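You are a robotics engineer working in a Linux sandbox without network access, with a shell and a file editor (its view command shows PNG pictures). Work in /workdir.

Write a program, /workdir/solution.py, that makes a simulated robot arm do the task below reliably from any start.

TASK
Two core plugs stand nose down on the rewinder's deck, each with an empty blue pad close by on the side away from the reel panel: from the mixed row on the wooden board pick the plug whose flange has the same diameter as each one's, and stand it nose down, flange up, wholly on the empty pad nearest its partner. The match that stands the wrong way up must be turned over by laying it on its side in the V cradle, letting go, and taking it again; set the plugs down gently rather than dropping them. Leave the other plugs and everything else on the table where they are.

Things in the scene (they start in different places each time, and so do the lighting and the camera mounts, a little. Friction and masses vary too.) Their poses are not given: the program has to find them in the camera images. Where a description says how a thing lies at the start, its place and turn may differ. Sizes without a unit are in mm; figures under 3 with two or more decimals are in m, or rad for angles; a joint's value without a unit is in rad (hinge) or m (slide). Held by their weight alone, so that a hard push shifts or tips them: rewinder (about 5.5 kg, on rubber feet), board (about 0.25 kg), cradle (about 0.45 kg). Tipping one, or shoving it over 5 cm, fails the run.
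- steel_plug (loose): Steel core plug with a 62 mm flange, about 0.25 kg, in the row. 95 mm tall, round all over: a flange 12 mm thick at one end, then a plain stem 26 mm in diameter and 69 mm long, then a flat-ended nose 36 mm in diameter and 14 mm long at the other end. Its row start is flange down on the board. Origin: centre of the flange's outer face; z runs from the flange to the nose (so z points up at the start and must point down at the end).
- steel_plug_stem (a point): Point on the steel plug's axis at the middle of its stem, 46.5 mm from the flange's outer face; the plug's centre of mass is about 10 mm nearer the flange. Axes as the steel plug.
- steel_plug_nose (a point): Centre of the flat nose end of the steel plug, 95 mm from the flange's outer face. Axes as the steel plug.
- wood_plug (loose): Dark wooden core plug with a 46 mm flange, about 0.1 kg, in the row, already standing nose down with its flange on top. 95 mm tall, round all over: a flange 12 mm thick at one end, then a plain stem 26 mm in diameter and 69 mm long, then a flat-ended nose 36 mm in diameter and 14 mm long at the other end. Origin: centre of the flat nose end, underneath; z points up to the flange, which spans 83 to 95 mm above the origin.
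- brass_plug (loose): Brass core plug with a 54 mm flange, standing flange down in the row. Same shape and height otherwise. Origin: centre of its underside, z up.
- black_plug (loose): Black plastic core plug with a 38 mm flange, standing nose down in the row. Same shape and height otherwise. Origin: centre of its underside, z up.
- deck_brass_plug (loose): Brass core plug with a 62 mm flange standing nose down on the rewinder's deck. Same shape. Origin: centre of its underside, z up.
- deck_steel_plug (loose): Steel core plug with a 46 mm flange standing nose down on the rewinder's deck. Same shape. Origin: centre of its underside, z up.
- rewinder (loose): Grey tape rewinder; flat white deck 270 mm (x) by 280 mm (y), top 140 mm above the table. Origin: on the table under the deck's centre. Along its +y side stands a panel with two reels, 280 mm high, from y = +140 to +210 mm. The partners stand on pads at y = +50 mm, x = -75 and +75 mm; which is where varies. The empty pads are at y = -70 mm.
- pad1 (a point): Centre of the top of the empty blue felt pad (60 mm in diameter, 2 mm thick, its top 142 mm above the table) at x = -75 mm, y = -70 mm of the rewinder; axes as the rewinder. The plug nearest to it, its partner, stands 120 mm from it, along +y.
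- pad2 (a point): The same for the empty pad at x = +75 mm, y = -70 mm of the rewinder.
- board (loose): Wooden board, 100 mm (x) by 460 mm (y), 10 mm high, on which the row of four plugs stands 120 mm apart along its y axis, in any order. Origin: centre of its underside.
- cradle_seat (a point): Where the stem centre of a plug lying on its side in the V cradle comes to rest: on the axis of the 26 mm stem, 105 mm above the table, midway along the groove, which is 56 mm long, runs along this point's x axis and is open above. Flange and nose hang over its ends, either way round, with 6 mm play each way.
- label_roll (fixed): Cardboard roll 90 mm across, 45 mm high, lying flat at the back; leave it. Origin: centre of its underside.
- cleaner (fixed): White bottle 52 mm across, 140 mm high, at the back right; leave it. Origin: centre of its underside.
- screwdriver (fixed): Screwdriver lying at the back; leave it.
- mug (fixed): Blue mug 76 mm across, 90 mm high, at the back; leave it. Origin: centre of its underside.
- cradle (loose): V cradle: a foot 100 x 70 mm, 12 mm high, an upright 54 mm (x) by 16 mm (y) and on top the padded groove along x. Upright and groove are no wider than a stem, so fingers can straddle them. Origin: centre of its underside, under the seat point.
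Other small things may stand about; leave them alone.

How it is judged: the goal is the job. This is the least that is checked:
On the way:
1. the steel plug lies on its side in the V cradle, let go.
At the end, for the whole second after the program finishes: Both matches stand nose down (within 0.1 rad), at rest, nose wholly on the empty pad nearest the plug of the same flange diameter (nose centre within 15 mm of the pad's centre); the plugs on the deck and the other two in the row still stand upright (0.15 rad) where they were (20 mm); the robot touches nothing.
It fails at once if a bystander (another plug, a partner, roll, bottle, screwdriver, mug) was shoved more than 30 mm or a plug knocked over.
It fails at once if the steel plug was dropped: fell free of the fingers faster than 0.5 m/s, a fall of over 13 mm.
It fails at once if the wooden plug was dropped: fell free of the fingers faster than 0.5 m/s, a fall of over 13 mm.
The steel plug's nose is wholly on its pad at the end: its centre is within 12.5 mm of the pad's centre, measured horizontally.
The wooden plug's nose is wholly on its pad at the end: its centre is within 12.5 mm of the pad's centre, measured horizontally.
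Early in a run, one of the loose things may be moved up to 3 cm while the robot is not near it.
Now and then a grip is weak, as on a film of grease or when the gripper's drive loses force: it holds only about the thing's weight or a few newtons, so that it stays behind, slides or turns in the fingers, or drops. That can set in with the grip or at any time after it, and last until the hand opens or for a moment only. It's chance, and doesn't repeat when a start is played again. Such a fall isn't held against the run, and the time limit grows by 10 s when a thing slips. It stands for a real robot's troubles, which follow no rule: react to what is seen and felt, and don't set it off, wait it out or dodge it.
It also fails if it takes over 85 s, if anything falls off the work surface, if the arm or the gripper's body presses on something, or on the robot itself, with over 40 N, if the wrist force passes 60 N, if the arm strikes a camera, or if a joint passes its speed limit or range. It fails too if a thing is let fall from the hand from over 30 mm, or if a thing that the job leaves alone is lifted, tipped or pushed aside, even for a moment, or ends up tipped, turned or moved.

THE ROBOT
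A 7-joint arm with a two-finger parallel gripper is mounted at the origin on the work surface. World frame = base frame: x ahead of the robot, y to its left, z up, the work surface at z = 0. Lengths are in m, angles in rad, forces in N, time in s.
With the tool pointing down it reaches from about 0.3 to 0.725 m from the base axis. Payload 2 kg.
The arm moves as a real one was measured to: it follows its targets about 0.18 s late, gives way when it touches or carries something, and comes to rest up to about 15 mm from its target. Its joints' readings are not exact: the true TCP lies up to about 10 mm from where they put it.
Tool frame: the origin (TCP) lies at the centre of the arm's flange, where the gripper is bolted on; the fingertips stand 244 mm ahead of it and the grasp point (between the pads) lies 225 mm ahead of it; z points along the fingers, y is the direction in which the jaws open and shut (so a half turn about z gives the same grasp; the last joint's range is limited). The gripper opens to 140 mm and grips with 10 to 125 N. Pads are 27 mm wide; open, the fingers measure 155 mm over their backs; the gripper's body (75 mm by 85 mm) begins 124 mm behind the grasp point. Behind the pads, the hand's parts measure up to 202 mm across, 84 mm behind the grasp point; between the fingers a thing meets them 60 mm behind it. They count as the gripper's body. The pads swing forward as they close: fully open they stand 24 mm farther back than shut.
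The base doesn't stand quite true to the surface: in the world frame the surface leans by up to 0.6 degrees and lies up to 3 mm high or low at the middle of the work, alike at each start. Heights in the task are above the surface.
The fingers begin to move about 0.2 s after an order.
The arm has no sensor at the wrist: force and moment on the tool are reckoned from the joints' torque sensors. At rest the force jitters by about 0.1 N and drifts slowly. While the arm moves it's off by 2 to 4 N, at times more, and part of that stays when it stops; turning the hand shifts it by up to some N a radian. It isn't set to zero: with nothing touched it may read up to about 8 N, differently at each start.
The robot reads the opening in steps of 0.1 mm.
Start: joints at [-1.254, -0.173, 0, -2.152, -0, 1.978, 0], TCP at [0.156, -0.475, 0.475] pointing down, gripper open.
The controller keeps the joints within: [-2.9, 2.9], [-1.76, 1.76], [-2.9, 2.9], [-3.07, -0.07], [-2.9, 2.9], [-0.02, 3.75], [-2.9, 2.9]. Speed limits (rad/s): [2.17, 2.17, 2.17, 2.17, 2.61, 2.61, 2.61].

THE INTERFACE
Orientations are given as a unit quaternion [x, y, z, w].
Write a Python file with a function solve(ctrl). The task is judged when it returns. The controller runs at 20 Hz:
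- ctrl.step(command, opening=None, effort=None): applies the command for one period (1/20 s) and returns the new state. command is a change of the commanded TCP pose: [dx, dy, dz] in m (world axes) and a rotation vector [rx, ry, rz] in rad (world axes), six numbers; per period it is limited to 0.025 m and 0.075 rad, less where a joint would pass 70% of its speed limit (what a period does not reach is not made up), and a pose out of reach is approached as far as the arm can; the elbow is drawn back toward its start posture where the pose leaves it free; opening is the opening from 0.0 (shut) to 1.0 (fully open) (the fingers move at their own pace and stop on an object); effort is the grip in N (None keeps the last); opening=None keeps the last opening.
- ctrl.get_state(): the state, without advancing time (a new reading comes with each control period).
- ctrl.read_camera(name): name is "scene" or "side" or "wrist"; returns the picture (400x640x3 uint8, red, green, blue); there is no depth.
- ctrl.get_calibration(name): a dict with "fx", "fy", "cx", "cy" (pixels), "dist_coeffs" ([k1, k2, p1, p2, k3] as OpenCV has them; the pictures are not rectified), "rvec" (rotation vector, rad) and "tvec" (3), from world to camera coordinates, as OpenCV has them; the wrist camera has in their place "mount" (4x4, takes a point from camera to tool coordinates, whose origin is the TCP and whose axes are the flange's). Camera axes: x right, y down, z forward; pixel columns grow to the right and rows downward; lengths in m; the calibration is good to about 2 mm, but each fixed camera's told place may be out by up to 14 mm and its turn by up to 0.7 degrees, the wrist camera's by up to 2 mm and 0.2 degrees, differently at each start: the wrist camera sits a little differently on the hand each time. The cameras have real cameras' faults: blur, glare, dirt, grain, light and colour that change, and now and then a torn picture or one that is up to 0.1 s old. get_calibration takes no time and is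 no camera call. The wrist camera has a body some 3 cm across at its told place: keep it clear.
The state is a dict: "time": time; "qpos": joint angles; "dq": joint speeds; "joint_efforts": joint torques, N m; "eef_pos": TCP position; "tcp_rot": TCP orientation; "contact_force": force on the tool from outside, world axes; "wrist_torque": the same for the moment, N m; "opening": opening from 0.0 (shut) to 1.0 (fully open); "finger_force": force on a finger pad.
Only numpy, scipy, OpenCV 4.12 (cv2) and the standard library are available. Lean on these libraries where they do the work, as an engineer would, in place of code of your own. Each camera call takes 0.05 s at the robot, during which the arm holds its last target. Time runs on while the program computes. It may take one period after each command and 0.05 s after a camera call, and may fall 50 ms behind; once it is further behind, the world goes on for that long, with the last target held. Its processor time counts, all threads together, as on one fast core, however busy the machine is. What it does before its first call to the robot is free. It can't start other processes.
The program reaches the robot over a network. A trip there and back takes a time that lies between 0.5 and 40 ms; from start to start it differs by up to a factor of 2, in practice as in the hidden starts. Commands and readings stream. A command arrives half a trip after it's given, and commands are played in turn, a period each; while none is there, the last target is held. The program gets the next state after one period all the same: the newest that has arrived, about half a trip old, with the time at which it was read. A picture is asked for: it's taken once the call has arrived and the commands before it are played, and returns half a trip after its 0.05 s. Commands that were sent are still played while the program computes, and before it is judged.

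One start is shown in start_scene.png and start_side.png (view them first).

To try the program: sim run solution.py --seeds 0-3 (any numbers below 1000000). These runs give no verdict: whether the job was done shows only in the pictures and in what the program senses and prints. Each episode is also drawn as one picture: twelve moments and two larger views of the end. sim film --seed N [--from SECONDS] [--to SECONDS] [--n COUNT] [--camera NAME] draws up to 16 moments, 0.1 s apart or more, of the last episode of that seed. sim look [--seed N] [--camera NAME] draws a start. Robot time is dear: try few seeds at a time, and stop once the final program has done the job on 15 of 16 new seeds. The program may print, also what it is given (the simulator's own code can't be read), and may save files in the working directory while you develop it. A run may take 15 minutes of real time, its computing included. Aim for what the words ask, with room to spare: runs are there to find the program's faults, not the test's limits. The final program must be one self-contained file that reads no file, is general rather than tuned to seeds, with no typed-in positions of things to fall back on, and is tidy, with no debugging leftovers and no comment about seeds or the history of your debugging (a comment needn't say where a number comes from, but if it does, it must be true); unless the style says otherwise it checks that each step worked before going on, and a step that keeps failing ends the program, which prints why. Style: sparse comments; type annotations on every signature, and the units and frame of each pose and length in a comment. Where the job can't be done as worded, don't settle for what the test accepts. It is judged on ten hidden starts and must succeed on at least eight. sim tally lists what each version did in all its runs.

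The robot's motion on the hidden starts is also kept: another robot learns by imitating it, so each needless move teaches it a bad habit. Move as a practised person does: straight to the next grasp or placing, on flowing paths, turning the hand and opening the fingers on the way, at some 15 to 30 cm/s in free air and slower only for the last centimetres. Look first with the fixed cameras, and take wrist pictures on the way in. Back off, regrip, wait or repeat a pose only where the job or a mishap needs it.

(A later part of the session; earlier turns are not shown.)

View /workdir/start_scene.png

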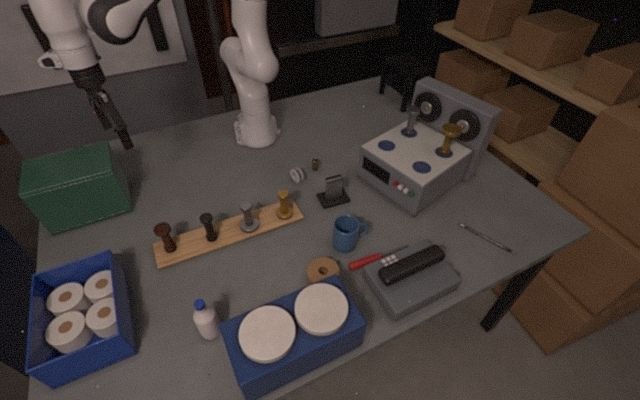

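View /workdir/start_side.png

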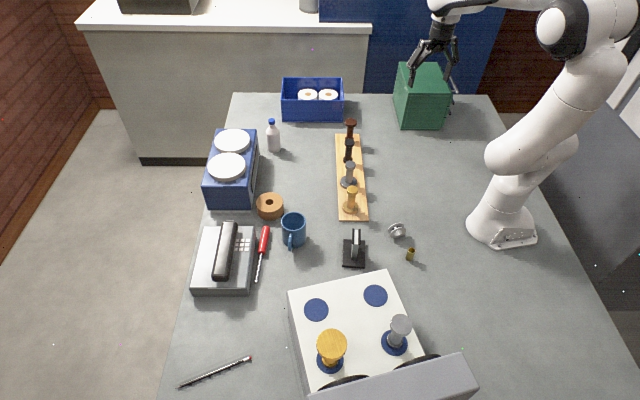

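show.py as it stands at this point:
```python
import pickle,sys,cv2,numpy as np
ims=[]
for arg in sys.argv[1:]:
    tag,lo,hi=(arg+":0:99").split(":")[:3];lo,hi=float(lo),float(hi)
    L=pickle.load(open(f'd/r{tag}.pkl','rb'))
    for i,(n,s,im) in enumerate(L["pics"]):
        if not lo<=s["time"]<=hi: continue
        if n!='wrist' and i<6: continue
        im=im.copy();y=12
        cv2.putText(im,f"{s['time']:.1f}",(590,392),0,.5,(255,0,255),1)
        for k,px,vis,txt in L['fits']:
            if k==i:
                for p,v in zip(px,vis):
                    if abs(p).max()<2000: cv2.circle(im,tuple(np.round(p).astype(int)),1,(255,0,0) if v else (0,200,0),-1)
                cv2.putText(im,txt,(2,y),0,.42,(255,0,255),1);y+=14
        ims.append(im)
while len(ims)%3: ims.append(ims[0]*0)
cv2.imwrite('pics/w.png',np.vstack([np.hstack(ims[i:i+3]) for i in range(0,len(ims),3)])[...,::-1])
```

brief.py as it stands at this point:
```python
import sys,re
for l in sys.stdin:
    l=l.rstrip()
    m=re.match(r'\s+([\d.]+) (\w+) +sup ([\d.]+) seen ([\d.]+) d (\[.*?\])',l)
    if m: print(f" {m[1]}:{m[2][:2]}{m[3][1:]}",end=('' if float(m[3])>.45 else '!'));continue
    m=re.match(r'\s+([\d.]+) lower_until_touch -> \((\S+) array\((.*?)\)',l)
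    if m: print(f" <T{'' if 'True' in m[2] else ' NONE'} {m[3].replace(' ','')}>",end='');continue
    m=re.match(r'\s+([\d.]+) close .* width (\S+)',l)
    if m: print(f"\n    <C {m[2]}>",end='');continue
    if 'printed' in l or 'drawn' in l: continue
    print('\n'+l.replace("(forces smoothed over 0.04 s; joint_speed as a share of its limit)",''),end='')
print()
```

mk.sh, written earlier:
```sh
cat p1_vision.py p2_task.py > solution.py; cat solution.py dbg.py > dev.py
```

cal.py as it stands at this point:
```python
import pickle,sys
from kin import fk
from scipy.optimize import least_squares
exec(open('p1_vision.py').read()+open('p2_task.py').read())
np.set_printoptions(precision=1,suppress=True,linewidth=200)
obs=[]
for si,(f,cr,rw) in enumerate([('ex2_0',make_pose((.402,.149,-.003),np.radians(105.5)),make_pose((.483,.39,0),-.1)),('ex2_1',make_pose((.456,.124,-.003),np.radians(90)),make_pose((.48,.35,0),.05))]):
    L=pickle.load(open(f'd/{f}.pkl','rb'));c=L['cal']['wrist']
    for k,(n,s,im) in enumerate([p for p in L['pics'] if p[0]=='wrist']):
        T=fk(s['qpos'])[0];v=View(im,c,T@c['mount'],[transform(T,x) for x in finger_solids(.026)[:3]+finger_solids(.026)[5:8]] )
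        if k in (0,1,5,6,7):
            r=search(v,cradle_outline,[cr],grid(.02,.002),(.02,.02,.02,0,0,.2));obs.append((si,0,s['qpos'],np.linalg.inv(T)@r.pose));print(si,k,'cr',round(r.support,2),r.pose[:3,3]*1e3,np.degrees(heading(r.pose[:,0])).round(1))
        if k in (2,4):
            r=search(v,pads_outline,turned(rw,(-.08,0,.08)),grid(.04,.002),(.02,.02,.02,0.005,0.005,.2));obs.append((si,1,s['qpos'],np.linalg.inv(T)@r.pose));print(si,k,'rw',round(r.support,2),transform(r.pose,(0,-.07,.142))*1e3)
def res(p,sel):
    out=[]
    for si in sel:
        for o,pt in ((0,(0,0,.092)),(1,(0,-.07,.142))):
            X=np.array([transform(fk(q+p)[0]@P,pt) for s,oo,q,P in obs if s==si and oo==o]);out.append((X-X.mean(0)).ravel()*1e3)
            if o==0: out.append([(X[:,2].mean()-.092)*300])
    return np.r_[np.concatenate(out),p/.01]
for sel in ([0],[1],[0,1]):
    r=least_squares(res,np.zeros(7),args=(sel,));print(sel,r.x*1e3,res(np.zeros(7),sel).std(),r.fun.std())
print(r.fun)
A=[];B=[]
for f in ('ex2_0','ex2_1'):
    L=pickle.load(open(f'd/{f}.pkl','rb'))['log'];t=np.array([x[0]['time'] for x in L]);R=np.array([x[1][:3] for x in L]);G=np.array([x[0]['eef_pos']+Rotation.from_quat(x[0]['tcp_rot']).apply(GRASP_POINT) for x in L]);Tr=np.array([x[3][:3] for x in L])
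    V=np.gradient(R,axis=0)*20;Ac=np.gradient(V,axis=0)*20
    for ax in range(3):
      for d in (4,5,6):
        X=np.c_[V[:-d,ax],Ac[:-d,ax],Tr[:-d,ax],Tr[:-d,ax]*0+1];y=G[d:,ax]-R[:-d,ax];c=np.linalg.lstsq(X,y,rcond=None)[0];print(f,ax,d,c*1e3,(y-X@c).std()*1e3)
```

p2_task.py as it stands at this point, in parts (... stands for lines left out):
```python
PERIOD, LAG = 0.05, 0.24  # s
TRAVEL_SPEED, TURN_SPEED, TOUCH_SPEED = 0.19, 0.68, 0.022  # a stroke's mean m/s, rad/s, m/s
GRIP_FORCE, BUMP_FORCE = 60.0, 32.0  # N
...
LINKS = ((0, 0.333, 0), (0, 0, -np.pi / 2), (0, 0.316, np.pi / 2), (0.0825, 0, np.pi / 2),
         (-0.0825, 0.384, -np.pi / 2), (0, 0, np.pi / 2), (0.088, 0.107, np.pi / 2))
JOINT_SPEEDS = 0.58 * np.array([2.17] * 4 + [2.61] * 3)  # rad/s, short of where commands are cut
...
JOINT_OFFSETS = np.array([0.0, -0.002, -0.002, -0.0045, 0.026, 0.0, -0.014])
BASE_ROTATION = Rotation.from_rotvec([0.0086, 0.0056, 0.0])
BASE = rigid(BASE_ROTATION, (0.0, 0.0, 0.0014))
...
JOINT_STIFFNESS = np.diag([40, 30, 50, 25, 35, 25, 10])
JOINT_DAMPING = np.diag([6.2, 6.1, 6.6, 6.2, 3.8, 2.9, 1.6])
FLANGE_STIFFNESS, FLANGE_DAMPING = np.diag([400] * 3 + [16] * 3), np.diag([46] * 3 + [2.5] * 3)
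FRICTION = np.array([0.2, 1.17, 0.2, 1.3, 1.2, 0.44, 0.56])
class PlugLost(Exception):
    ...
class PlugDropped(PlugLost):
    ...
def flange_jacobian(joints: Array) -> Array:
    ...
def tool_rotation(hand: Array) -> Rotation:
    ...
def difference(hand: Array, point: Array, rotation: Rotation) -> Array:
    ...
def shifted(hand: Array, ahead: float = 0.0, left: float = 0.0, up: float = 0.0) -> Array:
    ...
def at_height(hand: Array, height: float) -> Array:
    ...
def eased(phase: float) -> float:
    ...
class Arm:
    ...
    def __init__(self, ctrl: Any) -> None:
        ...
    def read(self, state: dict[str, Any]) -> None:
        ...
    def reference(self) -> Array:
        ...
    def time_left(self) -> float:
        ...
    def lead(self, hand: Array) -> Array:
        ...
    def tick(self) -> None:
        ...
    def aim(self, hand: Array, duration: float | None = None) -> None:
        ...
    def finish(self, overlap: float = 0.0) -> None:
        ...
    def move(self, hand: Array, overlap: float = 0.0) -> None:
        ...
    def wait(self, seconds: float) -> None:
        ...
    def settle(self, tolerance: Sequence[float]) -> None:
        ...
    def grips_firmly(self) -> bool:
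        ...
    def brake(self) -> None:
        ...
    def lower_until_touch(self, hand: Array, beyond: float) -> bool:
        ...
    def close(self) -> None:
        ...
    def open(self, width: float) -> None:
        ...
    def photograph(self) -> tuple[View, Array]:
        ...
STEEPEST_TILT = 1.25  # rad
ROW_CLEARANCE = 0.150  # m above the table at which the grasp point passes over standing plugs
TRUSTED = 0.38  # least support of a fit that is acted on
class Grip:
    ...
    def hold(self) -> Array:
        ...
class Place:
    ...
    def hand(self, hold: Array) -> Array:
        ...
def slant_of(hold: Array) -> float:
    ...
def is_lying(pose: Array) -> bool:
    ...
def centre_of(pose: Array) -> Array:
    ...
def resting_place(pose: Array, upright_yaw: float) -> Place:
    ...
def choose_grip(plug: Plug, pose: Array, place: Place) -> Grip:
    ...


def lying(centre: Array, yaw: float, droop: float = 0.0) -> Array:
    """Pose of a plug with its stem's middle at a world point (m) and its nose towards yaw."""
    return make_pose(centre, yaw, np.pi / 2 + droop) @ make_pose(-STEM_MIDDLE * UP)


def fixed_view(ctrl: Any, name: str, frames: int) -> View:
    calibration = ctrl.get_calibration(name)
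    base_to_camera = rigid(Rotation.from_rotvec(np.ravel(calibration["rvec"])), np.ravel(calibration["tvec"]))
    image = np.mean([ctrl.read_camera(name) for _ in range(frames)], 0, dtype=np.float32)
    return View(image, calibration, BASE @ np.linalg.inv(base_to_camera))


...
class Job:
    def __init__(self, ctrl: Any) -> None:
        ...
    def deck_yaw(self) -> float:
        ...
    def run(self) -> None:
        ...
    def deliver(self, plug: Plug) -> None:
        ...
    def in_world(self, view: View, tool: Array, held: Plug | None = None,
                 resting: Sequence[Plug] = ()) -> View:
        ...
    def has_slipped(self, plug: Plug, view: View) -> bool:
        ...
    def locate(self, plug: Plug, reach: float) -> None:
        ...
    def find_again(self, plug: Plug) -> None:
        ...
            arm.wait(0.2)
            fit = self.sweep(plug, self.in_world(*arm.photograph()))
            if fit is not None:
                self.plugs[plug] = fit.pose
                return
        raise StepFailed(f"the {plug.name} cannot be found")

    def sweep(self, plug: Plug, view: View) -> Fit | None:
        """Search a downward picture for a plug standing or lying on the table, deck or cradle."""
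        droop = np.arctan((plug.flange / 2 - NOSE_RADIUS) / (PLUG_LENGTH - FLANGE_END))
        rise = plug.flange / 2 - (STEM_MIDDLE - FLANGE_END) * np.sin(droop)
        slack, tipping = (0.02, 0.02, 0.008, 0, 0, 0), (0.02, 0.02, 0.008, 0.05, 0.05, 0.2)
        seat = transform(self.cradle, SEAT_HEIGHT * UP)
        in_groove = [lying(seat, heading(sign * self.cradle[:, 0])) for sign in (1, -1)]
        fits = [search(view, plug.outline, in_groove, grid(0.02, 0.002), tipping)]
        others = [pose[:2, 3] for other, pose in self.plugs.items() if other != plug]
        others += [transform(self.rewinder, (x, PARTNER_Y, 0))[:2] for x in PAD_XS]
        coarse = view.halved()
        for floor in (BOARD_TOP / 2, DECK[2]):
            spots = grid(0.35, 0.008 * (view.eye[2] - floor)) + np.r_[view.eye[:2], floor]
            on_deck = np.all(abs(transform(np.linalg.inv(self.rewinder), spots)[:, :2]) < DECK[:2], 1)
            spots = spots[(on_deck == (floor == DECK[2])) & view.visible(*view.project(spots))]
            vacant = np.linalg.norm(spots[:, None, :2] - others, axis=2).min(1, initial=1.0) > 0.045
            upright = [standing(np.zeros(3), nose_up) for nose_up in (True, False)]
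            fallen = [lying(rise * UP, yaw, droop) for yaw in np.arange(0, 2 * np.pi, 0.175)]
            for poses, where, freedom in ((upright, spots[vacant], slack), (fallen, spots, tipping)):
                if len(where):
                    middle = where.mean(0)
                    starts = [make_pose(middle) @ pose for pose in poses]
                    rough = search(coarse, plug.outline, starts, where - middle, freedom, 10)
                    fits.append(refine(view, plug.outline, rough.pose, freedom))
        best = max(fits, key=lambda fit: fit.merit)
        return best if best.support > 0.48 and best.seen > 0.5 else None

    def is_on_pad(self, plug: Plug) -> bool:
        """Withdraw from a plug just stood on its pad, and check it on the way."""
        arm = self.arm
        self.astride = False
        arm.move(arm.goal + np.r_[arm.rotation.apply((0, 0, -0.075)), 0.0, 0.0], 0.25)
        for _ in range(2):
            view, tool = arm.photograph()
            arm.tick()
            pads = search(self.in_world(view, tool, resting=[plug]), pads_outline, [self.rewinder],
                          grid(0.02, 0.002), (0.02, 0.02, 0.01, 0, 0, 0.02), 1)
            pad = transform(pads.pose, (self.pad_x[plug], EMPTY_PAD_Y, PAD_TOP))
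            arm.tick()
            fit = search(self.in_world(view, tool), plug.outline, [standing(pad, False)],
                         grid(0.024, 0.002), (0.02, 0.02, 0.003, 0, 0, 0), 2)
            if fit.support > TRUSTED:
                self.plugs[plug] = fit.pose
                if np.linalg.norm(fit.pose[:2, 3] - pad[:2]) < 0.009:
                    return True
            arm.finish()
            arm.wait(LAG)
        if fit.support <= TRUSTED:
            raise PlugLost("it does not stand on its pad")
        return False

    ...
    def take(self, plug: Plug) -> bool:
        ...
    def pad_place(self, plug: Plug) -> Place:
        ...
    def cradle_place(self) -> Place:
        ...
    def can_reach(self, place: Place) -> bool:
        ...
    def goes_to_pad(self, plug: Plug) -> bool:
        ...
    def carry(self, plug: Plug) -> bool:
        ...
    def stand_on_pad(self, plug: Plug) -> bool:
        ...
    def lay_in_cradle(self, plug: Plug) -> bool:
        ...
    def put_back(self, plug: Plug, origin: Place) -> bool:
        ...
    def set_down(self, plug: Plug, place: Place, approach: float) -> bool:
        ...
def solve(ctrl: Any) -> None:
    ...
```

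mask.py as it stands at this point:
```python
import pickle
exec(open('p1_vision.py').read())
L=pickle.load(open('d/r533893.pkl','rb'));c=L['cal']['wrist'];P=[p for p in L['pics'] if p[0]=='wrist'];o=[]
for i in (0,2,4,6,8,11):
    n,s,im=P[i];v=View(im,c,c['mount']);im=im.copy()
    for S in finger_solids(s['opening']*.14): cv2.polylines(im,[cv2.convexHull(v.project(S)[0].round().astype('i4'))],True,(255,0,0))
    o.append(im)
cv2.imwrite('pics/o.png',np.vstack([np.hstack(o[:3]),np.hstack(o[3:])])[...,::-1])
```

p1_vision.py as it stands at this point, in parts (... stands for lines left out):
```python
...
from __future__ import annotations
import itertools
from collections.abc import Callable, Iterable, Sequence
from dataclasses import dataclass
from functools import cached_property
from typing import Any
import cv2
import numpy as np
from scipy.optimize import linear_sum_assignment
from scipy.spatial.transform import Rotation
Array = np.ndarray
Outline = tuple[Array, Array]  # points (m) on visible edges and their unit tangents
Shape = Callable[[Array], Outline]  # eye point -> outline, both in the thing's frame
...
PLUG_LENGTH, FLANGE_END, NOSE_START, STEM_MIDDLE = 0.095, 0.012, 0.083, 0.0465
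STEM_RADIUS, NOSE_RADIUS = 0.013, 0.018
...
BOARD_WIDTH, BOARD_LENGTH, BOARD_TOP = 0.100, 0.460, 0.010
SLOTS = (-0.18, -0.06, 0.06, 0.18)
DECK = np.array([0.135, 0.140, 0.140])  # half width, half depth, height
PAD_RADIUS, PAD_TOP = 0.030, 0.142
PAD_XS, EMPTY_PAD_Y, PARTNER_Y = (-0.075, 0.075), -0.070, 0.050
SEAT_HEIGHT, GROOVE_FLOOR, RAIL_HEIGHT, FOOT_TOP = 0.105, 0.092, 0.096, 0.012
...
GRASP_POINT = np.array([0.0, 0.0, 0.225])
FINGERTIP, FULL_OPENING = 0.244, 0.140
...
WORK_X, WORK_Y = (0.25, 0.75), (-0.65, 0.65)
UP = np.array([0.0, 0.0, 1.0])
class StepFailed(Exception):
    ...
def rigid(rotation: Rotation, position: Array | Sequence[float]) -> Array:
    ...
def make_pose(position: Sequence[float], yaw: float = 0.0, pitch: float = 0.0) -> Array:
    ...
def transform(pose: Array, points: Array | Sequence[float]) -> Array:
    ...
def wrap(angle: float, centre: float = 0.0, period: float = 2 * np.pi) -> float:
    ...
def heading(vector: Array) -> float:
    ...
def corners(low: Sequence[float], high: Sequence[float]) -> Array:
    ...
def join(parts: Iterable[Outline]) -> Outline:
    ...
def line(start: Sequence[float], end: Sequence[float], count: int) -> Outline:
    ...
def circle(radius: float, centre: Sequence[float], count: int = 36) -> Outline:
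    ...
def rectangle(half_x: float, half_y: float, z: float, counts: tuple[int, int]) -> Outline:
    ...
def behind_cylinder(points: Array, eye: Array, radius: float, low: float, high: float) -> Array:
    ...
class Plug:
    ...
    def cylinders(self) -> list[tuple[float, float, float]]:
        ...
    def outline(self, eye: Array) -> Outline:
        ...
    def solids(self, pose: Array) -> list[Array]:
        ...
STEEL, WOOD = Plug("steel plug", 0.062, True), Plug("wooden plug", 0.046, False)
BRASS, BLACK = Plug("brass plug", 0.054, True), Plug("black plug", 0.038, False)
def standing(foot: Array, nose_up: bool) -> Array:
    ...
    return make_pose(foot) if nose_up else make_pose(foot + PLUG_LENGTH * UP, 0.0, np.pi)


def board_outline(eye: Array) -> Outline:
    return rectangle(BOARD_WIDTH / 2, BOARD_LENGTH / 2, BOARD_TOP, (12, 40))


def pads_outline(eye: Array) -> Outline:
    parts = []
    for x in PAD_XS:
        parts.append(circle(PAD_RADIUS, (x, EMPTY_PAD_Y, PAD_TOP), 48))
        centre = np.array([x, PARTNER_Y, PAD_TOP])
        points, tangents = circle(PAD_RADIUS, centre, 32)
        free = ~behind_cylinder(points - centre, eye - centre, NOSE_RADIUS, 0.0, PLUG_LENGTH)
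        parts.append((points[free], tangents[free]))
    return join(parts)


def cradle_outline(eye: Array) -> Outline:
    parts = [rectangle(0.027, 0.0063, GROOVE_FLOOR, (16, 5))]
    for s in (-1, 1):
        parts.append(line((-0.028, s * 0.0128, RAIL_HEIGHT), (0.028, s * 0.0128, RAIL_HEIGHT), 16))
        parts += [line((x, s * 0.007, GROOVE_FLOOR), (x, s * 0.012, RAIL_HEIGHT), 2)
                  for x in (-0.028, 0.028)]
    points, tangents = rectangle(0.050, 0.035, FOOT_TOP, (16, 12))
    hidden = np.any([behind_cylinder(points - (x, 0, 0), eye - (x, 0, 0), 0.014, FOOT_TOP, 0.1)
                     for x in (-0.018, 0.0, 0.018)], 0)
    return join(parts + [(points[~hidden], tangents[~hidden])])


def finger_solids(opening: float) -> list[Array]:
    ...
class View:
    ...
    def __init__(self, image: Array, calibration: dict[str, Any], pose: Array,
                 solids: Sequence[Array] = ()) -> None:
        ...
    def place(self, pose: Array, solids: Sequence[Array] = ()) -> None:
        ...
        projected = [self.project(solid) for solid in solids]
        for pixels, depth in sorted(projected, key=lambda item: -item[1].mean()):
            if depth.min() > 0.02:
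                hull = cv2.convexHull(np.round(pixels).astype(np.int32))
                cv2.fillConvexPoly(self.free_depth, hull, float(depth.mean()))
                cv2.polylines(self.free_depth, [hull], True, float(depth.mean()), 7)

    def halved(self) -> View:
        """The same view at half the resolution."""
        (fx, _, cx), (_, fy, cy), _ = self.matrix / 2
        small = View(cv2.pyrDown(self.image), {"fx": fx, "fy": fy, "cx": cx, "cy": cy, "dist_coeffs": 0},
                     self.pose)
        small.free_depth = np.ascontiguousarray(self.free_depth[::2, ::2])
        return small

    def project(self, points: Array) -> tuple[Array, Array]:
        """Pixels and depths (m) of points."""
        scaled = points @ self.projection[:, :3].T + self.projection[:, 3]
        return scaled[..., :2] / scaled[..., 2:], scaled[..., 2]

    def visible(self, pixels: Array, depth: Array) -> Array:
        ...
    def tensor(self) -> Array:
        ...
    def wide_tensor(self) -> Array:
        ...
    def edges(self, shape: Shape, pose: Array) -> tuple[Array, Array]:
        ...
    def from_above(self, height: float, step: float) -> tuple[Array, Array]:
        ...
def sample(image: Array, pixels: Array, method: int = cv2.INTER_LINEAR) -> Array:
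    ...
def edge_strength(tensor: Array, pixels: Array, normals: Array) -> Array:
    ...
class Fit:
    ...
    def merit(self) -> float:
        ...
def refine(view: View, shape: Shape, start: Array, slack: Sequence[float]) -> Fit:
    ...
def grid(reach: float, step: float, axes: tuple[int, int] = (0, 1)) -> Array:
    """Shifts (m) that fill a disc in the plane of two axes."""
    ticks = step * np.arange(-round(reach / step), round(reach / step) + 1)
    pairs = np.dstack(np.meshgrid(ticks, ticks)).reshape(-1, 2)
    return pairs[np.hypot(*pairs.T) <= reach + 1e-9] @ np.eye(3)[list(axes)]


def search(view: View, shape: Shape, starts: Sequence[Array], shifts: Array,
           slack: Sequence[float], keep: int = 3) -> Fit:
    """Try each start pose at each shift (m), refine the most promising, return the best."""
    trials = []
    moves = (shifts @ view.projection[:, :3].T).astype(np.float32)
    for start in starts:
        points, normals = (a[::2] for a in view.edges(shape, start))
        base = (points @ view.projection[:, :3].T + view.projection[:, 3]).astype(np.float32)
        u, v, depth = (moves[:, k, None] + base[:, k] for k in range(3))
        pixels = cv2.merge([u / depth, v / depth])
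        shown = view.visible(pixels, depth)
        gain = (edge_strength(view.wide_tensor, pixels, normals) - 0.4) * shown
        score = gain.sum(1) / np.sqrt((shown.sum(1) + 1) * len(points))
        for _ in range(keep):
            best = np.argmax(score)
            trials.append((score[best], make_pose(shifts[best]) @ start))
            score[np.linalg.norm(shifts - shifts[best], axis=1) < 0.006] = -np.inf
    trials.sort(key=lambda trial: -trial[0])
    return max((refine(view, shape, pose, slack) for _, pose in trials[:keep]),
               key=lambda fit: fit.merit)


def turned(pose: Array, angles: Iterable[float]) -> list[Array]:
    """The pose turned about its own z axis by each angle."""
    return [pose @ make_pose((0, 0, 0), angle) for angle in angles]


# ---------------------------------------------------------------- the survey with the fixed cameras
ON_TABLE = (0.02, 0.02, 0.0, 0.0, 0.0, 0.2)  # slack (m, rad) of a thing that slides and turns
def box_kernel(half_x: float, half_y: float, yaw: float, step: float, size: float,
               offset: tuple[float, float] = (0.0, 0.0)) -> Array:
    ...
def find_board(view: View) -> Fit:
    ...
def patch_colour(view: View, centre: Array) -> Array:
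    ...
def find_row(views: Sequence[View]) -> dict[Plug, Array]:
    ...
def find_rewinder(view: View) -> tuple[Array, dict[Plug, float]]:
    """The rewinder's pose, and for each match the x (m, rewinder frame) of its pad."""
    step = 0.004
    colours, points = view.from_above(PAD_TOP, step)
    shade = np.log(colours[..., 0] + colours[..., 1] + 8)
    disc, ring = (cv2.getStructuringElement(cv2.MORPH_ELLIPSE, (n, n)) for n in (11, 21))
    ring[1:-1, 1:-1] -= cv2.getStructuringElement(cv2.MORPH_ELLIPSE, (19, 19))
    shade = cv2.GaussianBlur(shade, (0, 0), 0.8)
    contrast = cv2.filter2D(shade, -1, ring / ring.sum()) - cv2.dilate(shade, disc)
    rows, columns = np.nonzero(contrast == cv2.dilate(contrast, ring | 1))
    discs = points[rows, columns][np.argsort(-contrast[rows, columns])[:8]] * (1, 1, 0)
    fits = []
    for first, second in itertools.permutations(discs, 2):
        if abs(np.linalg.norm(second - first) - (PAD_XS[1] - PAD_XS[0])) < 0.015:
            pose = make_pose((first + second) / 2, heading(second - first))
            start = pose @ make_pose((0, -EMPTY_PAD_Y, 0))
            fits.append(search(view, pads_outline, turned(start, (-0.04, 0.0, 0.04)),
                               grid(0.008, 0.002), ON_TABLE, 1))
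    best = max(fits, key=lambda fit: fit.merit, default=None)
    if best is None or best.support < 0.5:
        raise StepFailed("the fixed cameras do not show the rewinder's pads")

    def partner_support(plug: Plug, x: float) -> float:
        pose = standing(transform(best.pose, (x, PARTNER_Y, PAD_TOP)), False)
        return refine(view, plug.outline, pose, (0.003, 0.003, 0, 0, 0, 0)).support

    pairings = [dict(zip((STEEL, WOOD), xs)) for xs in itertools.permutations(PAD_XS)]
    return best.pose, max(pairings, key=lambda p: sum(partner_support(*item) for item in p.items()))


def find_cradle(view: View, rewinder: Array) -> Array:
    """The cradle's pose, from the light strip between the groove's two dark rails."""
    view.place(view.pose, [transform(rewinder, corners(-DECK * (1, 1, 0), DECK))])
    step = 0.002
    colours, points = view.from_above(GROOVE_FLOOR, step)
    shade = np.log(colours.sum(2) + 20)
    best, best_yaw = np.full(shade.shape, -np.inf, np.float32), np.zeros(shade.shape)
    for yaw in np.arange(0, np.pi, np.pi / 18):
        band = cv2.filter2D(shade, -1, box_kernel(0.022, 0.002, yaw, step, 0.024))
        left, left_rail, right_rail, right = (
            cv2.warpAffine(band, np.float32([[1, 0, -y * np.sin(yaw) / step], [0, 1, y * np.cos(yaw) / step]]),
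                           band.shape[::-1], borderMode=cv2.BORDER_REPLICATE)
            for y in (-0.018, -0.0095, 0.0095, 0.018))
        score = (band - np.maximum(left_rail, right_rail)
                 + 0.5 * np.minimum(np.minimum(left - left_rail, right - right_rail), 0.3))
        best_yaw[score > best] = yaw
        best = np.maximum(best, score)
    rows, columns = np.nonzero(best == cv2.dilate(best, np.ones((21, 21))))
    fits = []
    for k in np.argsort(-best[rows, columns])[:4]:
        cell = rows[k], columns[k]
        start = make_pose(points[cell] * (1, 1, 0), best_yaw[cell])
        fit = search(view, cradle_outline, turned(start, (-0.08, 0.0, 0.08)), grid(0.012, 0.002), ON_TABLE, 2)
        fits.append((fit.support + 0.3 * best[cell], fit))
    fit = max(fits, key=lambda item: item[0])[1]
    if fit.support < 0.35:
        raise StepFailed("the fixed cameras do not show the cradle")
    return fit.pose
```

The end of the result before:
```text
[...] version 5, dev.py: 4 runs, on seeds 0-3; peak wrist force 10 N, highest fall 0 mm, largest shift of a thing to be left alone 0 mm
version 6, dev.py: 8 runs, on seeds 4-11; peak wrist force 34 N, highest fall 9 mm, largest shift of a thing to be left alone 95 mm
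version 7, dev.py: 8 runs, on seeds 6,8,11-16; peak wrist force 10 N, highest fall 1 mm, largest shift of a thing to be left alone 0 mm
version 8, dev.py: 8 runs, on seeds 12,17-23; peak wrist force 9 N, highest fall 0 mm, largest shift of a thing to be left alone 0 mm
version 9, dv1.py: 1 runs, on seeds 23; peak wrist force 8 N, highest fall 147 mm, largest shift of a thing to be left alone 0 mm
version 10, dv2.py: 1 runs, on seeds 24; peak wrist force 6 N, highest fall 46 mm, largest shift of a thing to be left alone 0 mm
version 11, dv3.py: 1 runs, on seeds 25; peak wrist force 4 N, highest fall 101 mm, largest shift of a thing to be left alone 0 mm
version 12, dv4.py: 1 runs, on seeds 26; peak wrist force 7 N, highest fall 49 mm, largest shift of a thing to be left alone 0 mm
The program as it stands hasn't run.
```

```bash
cd /workdir; python3 - <<'E'
s=open('p2_task.py').read()
a="            spots = spots[(on_deck == (floor == DECK[2])) & view.visible(*view.project(spots))]\n"
assert a in s
s=s.replace(a,'''            spots = spots[on_deck == (floor == DECK[2])]
            pixels = view.project(spots)[0]
            spots = spots[np.all((pixels > 0) & (pixels < view.image.shape[1::-1]), 1)]
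''')
open('p2_task.py','w').write(s)
E
mkdir -p k; cp d/r524001.pkl d/r537123.pkl d/r556459.pkl d/r558790.pkl k/
cat > sw.py <<'E'
import pickle,glob,time,sys
exec(open('p1_vision.py').read()+open('p2_task.py').read())
cv2.setNumThreads(1);np.set_printoptions(precision=3,suppress=True,linewidth=200)
class C:
    def __init__(s,L):s.L=L;s.i=-1
    def get_calibration(s,n):return s.L['cal'][n]
    def read_camera(s,n):s.i+=1;return s.L['pics'][s.i][2]
    def get_state(s):return s.L['pics'][s.i][1]
out=[];_r=refine
for f in sorted(glob.glob('k/*.pkl')):
    L=pickle.load(open(f,'rb'));c=C(L);J=Job(c)
    for n,i,P,V,sup,seen in L['obs']:
        if n=='cradle_outline':J.cradle=P
        if n=='pads_outline':J.rewinder=P
    plug=WOOD if any('wood' in o[0] for o in L['obs']) else STEEL
    for i,(n,s,im) in enumerate(L['pics']):
        J.arm.read(s)
        if n!='wrist' or abs(J.arm.grasp_point[2]-.35)>.02: continue
        v=J.in_world(View(im,J.arm.wrist,np.eye(4)),J.arm.tool);F=[]
        def refine(view,*a):
            r=_r(view,*a)
            if view is v:F.append(r)
            return r
        t=time.process_time();b=J.sweep(plug,v);im=im.copy();print(f,plug.name,round(time.process_time()-t,2),[(round(x.support,2),round(x.seen,2)) for x in F[2:]])
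        for x in F[2:]:
            for p in v.project(v.edges(plug.outline,x.pose)[0])[0]: cv2.circle(im,tuple(p.round().astype(int)),1,(255,0,0) if x is b else (0,200,0),-1)
        out.append(im);refine=_r
while len(out)%3: out.append(out[0]*0)
cv2.imwrite('pics/o.png',np.vstack([np.hstack(out[i:i+3]) for i in range(0,len(out),3)])[...,::-1])
E
python3 sw.py; python3 show.py 556459:6:14
```

View /workdir/pics/o.png

```text
k/r524001.pkl wooden plug 1.81 [(0.45, 0.92), (0.21, 1.0), (0.78, 0.38)]
k/r537123.pkl steel plug 1.5 [(0.26, 1.0), (0.62, 0.95), (0.48, 1.0), (0.45, 0.92), (0.38, 0.89)]
k/r556459.pkl steel plug 1.16 [(0.21, 0.68), (0.33, 1.0), (0.54, 1.0)]
k/r558790.pkl steel plug 1.41 [(0.3, 1.0), (0.78, 0.22), (0.37, 0.78), (0.5, 0.91), (0.39, 0.89)]
```

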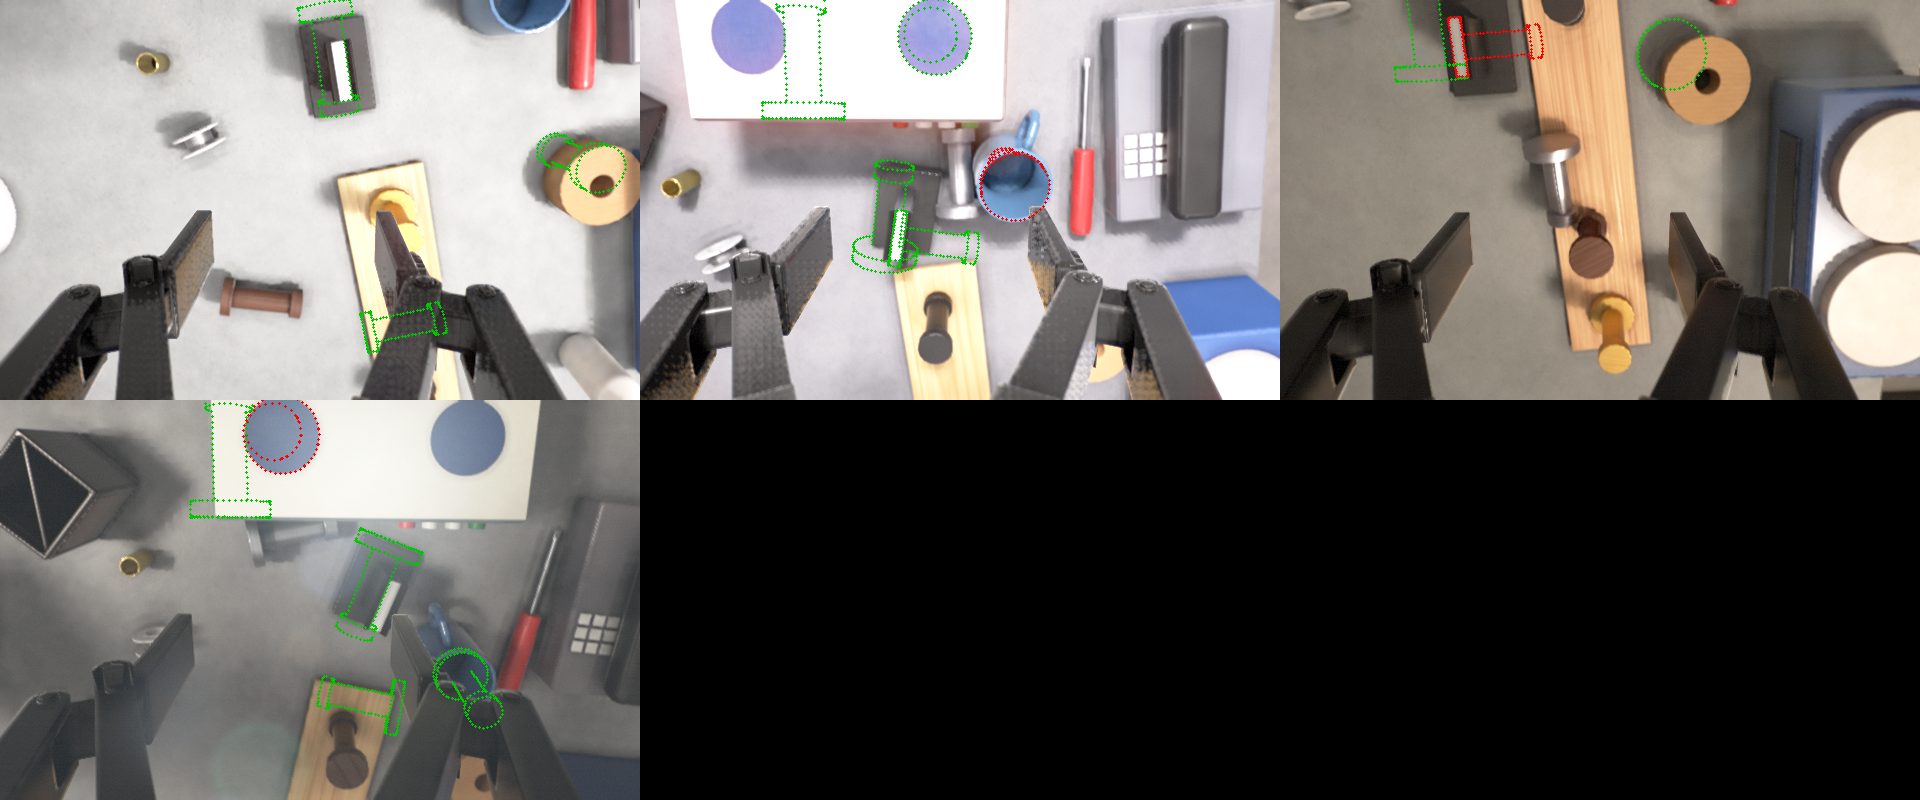

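```bash
cd /workdir; python3 - <<'E'
import pickle,glob,numpy as np
n=0
for f in glob.glob('d/r*.pkl'):
    L=pickle.load(open(f,'rb'))['log'];t=np.array([x[0]['time'] for x in L]);o=np.array([x[4] for x in L]);ff=np.array([x[0]['finger_force'] for x in L]);w=np.array([x[0]['opening'] for x in L])*140
    held=False;ev=[];n+=1
    for i in range(len(L)):
        if o[i]>0: held=False
        elif ff[i]>45 and not held: held=True;t0=t[i]
        elif held and ff[i]<30: ev.append((round(t[i]-t0,2),round(ff[i]),round(w[i])))
    if ev: print(f,ev[:3],len(ev))
print(n)
E
python3 - <<'E'
s=open('/workdir/p1_vision.py').read()
def rep(a,b):
    global s
    assert s.count(a)==1,(a,s.count(a))
    s=s.replace(a,b)
a=s.index("def search(");b=s.index("def turned(")
s=s[:a]+'''def candidates(view: View, shape: Shape, starts: Sequence[Array], shifts: Array, count: int) -> list[Array]:
    """Try each start pose at each shift (m); the poses whose outlines lie best on edges."""
    trials = []
    moves = (shifts @ view.projection[:, :3].T).astype(np.float32)
    for start in starts:
        points, normals = (a[::2] for a in view.edges(shape, start))
        base = (points @ view.projection[:, :3].T + view.projection[:, 3]).astype(np.float32)
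        u, v, depth = (moves[:, k, None] + base[:, k] for k in range(3))
        pixels = cv2.merge([u / depth, v / depth])
        shown = view.visible(pixels, depth)
        gain = (edge_strength(view.wide_tensor, pixels, normals) - 0.4) * shown
        score = gain.sum(1) / np.sqrt((shown.sum(1) + 1) * len(points))
        for _ in range(min(count, 6)):
            best = np.argmax(score)
            trials.append((score[best], make_pose(shifts[best]) @ start))
            score[np.linalg.norm(shifts - shifts[best], axis=1) < 0.006] = -np.inf
    return [pose for _, pose in sorted(trials, key=lambda trial: -trial[0])[:count]]


def search(view: View, shape: Shape, starts: Sequence[Array], shifts: Array,
           slack: Sequence[float], count: int = 3) -> Fit:
    """The best fit among the most promising of the start poses, each tried at each shift (m)."""
    return max((refine(view, shape, pose, slack) for pose in candidates(view, shape, starts, shifts, count)),
               key=lambda fit: fit.merit)


'''+s[b:]
a=s.index("    def halved(");b=s.index("    def project(");s=s[:a]+s[b:]
open('/workdir/p1_vision.py','w').write(s)
s=open('/workdir/p2_task.py').read()
a=s.index("    def sweep(");b=s.index("    def is_on_pad(")
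s=s[:a]+'''    def sweep(self, plug: Plug, view: View) -> Fit | None:
        """Search a downward picture for a plug standing or lying on the table, deck or cradle."""
        droop = np.arctan((plug.flange / 2 - NOSE_RADIUS) / (PLUG_LENGTH - FLANGE_END))
        rise = plug.flange / 2 - (STEM_MIDDLE - FLANGE_END) * np.sin(droop)
        level, tipping = (0.02, 0.02, 0.005, 0, 0, 0), (0.02, 0.02, 0.008, 0.1, 0.1, 0.2)
        upright = [standing(np.zeros(3), nose_up) for nose_up in (True, False)]
        fallen = [lying(rise * UP, yaw, droop) for yaw in np.arange(0, 2 * np.pi, 0.2)]
        seat = transform(self.cradle, SEAT_HEIGHT * UP)
        in_groove = [lying(seat, heading(sign * self.cradle[:, 0])) for sign in (1, -1)]
        fits = [search(view, plug.outline, in_groove, grid(0.02, 0.002), tipping)]
        others = [pose[:2, 3] for other, pose in self.plugs.items() if other != plug]
        others += [transform(self.rewinder, (x, PARTNER_Y, 0))[:2] for x in PAD_XS]
        for floor in (BOARD_TOP / 2, DECK[2]):
            spots = grid(0.22, 0.007 * (view.eye[2] - floor)) + np.r_[self.arm.grasp_point[:2], floor]
            on_deck = np.all(abs(transform(np.linalg.inv(self.rewinder), spots)[:, :2]) < DECK[:2], 1)
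            spots = spots[(on_deck == (floor == DECK[2])) & view.visible(*view.project(spots))]
            vacant = np.linalg.norm(spots[:, None, :2] - others, axis=2).min(1, initial=1.0) > 0.045
            for poses, where, slack in ((upright, spots[vacant], level), (fallen, spots, tipping)):
                if len(where):
                    middle = where.mean(0)
                    starts = [make_pose(middle) @ pose for pose in poses]
                    fits += [refine(view, plug.outline, pose, slack)
                             for pose in candidates(view, plug.outline, starts, where - middle, 2 * len(poses))]
        fits = [fit for fit in fits if fit.seen > 0.6 and shows_whole_plug(view, plug, fit.pose)]
        return max(fits, key=lambda fit: fit.merit, default=None)

'''+s[b:]
rep('''def fixed_view(''','''def part_supports(view: View, plug: Plug, pose: Array) -> list[float]:
    points, normals = view.edges(plug.outline, pose)
    pixels = view.project(points)[0]
    strength = edge_strength(view.tensor, pixels + np.array([-1, 0, 1])[:, None, None] * normals, normals).max(0)
    worth = strength ** 2 / (strength ** 2 + 1)
    local = transform(np.linalg.inv(pose), points)
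    part = np.digitize(local[:, 2], [FLANGE_END + 1e-4, NOSE_START - 1e-4])
    across = np.cross(pose[:3, 2], view.eye - pose[:3, 3])
    left = (points - pose[:3, 3]) @ across > 0
    return [float(worth[m].mean()) if m.sum() > 2 else 0.0 for k in range(3) for m in ((part == k) & left, (part == k) & ~left)]


def shows_whole_plug(view: View, plug: Plug, pose: Array) -> bool:
    return True


def fixed_view(''')
open('/workdir/p2_task.py','w').write(s)
s=open('/workdir/sw.py').read()
a=s.index("        t=time.process_time()");b=s.index("        out.append(im)")
s=s[:a]+'''        t=time.process_time();b=J.sweep(plug,v);im=im.copy();print(f,plug.name,round(time.process_time()-t,2));U=[]
        for x in sorted([x for x in F if x.seen>.6],key=lambda x:-x.merit):
            if all(np.linalg.norm(centre_of(x.pose)-centre_of(y.pose))>.01 for y in U): U.append(x)
        for k,x in enumerate(U[:5]):
            col=np.median(sample(v.image,v.project(transform(x.pose,np.outer(np.linspace(.005,.09,15),UP)))[0]),0)
            print('  ',k,round(x.support,2),round(x.seen,2),np.round(part_supports(v,plug,x.pose),2),col.round(),'CHOSEN' if x is b else '')
            P=v.project(v.edges(plug.outline,x.pose)[0])[0];cv2.putText(im,str(k),tuple(P.mean(0).astype(int)),0,.6,(255,0,255),2)
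            for p in P: cv2.circle(im,tuple(p.round().astype(int)),1,(255,0,0) if x is b else (0,200,0),-1)
'''+s[b:]
open('/workdir/sw.py','w').write(s)
E
python3 sw.py
```

View /workdir/pics/o.png

```text
d/r562731.pkl [(np.float64(0.25), 18, 25), (np.float64(0.3), 7, 26), (np.float64(0.35), 6, 26)] 44
d/r537123.pkl [(np.float64(1.97), 1, 26), (np.float64(2.02), 0, 28), (np.float64(2.07), 1, 28)] 11
d/r539397.pkl [(np.float64(0.3), 22, 45), (np.float64(0.35), 21, 45), (np.float64(0.4), 21, 45)] 98
d/r559178.pkl [(np.float64(2.33), 27, 25), (np.float64(2.37), 14, 25)] 2
d/r524001.pkl [(np.float64(2.48), 0, 48), (np.float64(2.53), 0, 59), (np.float64(2.58), 0, 60)] 11
d/r548583.pkl [(np.float64(0.25), 26, 25), (np.float64(0.3), 10, 25), (np.float64(0.35), 9, 25)] 10
d/r558790.pkl [(np.float64(1.68), 0, 27), (np.float64(1.73), 0, 39), (np.float64(1.78), 0, 52)] 13
d/r556459.pkl [(np.float64(2.03), 11, 26), (np.float64(2.08), 0, 27), (np.float64(2.13), 0, 28)] 11
d/r542753.pkl [(np.float64(5.16), 20, 25), (np.float64(0.25), 13, 25), (np.float64(0.3), 8, 26)] 7
27
k/r524001.pkl wooden plug 0.87
   0 0.67 1.0 [0.81 0.71 0.98 0.7  0.76 0.62] [153. 116. 100.] CHOSEN
   1 0.53 1.0 [0.67 0.55 0.78 0.82 0.41 0.55] [255. 255. 255.] 
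   2 0.52 1.0 [0.54 0.61 0.93 0.77 0.49 0.5 ] [79. 73. 72.] 
   3 0.53 0.95 [0.53 0.6  0.87 0.7  0.52 0.4 ] [82. 75. 75.] 
   4 0.52 1.0 [0.35 0.8  0.96 0.48 0.59 0.69] [117.  83.  68.] 
k/r537123.pkl steel plug 1.36
   0 0.54 0.96 [0.9  0.94 0.   0.   0.55 0.71] [ 68.  82. 108.] CHOSEN
   1 0.49 1.0 [0.71 0.99 0.52 0.46 0.2  0.24] [219. 212. 217.] 
   2 0.47 1.0 [0.92 0.73 0.55 0.2  0.6  0.66] [ 64.  81. 102.] 
   3 0.45 1.0 [0.48 0.9  0.   0.   0.28 0.71] [110. 129. 159.] 
   4 0.45 1.0 [0.16 0.6  0.92 0.89 0.67 0.74] [208. 202. 207.] 
k/r556459.pkl steel plug 0.96
   0 0.67 1.0 [0.66 0.79 0.72 0.8  0.7  0.62] [188. 171. 163.] CHOSEN
   1 0.54 1.0 [0.61 0.8  0.42 0.53 0.52 0.55] [229. 175. 123.] 
   2 0.5 1.0 [0.89 0.87 0.   0.38 0.2  0.26] [230. 173. 122.] 
   3 0.5 1.0 [0.67 0.8  0.36 0.07 0.49 0.7 ] [133.  94.  73.] 
   4 0.48 1.0 [0.62 0.67 0.19 0.5  0.63 0.49] [209. 155.  94.] 
k/r558790.pkl steel plug 1.41
   0 0.48 0.87 [0.59 0.91 0.   0.   0.15 0.23] [132. 146. 170.] CHOSEN
   1 0.43 0.97 [0.81 0.97 0.01 0.02 0.01 0.04] [123. 130. 137.] 
   2 0.41 0.83 [0.59 0.6  0.01 0.03 0.16 0.12] [133. 149. 172.] 
   3 0.4 0.84 [0.6  0.6  0.02 0.37 0.01 0.04] [122. 137. 161.] 
   4 0.39 0.86 [0.59 0.6  0.42 0.01 0.01 0.02] [144. 157. 182.]
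```

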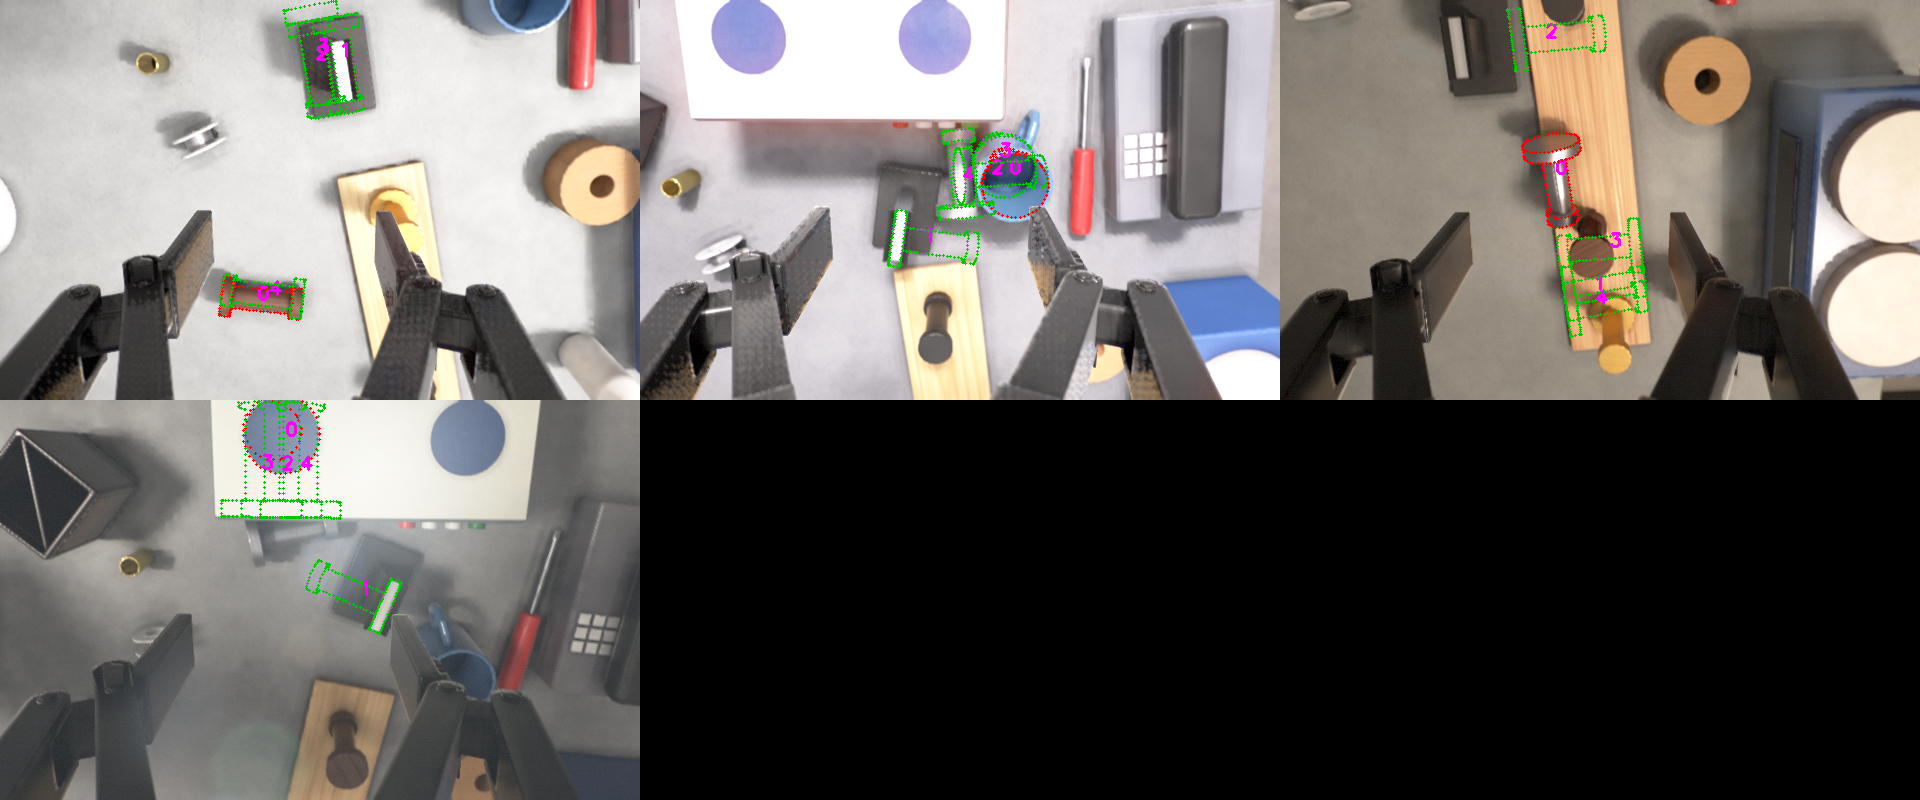

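```bash
cd /workdir; python3 - <<'E'
s=open('p2_task.py').read()
a=s.index("def part_supports(");b=s.index("def fixed_view(")
s=s[:a]+'''def shows_whole_plug(view: View, plug: Plug, fit: Fit) -> bool:
    """Whether flange, stem and nose each have edges on both sides, as no look-alike has."""
    points, normals = view.edges(plug.outline, fit.pose)
    nearby = view.project(points)[0] + np.array([-1, 0, 1])[:, None, None] * normals
    strength = edge_strength(view.tensor, nearby, normals).max(0)
    offsets, axis = points - fit.pose[:3, 3], fit.pose[:3, 2]
    part = np.digitize(offsets @ axis, [FLANGE_END + 1e-4, NOSE_START - 1e-4])
    part += 3 * (offsets @ np.cross(axis, view.eye - fit.pose[:3, 3]) > 0)
    support = np.bincount(part, strength ** 2 / (strength ** 2 + 1), 6) / np.maximum(np.bincount(part, None, 6), 1)
    return fit.support > 0.55 and fit.seen > 0.7 and support.min() > 0.45


'''+s[b:]
s=s.replace("if fit.seen > 0.6 and shows_whole_plug(view, plug, fit.pose)]","if shows_whole_plug(view, plug, fit)]")
open('p2_task.py','w').write(s)
E
sh mk.sh; i=0; for c in "23:(3,2.6,60,.4)" "25:(1,2.2,27.5,.5)" "27:(3,3.0,60,.4)" "28:(2,1.3,26.5,.25)" "29:(1,2.8,26.5,.25)"; do i=$((i+1)); (cat dev.py; sed "s/=CASE/=${c#*:}/" drop.py) > dv$i.py; sim run dv$i.py --seeds ${c%%:*} > logd$i.txt; python3 brief.py < logd$i.txt | grep -v '^      '; grep drawn logd$i.txt; done
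```

```text

seed 23: ran (36.42 s, 1.66 s of it while the program computed)
  peaks : {'wrist_N': 19.71, 'joint_speed': 0.67} 3.5:st.57
    <C 23.3> 6.2:st.62 8.8:st.66 8.8:cr.83 <T [0.1,0.8,0.7]> 11.2:st.54 13.3:st.70
    <C 22.8> 15.1:st.76 17.7:st.74 17.7:pa.93 <T [2.1,1.9,-2.]> 19.5:st.72 20.5:pa.95 20.6:st.70 24.1:wo.74
    <C 43.8> 26.3:wo.67
    Looking for the wooden plug: it slipped out of the fingers. 30.3:wo.53 33.6:wo.85
    Stopped: the hand ran into something.
    tag 524001
1 run
seed 23 drawn, picture: /workdir/pics/film_52_23.png

seed 25: ran (45.4 s, 1.44 s of it while the program computed)
  peaks : {'wrist_N': 7.99, 'joint_speed': 0.58} 4.2:st.75
    <C 23.2> 6.6:st.65
    Looking for the steel plug: it slipped out of the fingers. 11.4:st.29! 11.4:st.30!
    Looking for the steel plug: it is not where it was expected. 13.7:st.24! 15.9:st.68
    <C 22.8> 18.5:st.64 20.1:st.70 20.1:cr.76 <T [-0.2,-0.9,-2.9]> 22.1:st.70 23.0:st.72
    <C 22.7>
    The grip on the steel plug is weak; putting it down to take it afresh.
    Looking for the steel plug: it slipped out of the fingers. 25.8:st.77
    <C 23.0> 28.1:st.68 30.7:st.78 30.7:pa.91 <T [1.6,1.2,-3.5]> 32.3:st.77 33.4:pa.94 33.4:st.73 35.8:wo.70
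    <C 43.8> 38.0:wo.67 41.0:wo.68 41.0:pa.95 <T [1.5,1.,-5.3]> 42.6:wo.63 43.7:pa.88 43.7:wo.70
    tag 556459
1 run
seed 25 drawn, picture: /workdir/pics/film_53_25.png

seed 27: ran (48.85 s, 2.2 s of it while the program computed)
  peaks : {'wrist_N': 7.84, 'joint_speed': 0.65} 4.4:st.72
    <C 23.2>
    The grip on the steel plug is weak; putting it down to take it afresh. 6.8:st.49 <T [-0.4,1.6,-0.]> 8.0:st.45! 8.8:st.54
    <C 23.5> 10.3:st.47 13.0:st.59 13.0:cr.78 <T [-0.1,-1.,-0.1]> 15.1:st.66 17.1:st.63
    <C 23.2> 19.1:st.69 21.6:st.11! 21.6:st.31! 21.6:pa.72
    Looking for the steel plug: it slipped out of the fingers. 24.1:st.43! 26.7:st.69
    <C 22.8> 28.9:st.67 31.4:st.74 31.4:pa.90 <T [-0.1,1.4,-3.9]> 33.2:st.73 34.2:pa.94 34.3:st.69 37.9:wo.66
    <C 43.8> 40.3:wo.70 44.3:wo.68 44.3:pa.94 <T [1.,1.6,-6.7]> 46.1:wo.64 47.1:pa.91 47.2:wo.73
    tag 531229
1 run
seed 27 drawn, picture: /workdir/pics/film_54_27.png

seed 28: ran (31.46 s, 5.9 s of it while the program computed)
  peaks : {'wrist_N': 7.56, 'joint_speed': 0.7} 2.8:st.44!
    <C 22.9> 5.4:st.62 8.2:st.54 8.2:cr.64 <T [-1.2,0.8,1.8]> 10.5:st.54 12.5:st.41!
    <C 22.9> 14.5:st.64
    Looking for the steel plug: it slipped out of the fingers. 16.5:st.23! 16.5:st.23!
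    Looking for the steel plug: it is not where it was expected. 18.6:st.27! 20.9:st.21! 23.8:st.36! 26.9:st.52 29.2:st.68
    Stopped: the steel plug cannot be found.
    tag 547349
1 run
seed 28 drawn, picture: /workdir/pics/film_55_28.png

seed 29: ran (22.34 s, 5.28 s of it while the program computed)
  peaks : {'wrist_N': 3.69, 'joint_speed': 0.67} 3.2:st.51
    <C 23.4> 5.6:st.38! 5.6:st.38!
    Looking for the steel plug: it slipped out of the fingers. 10.2:st.00! 12.7:st.37! 15.2:st.42! 18.0:st.00! 20.2:st.00!
    Stopped: the steel plug cannot be found.
    tag 524202
1 run
seed 29 drawn, picture: /workdir/pics/film_56_29.png
```

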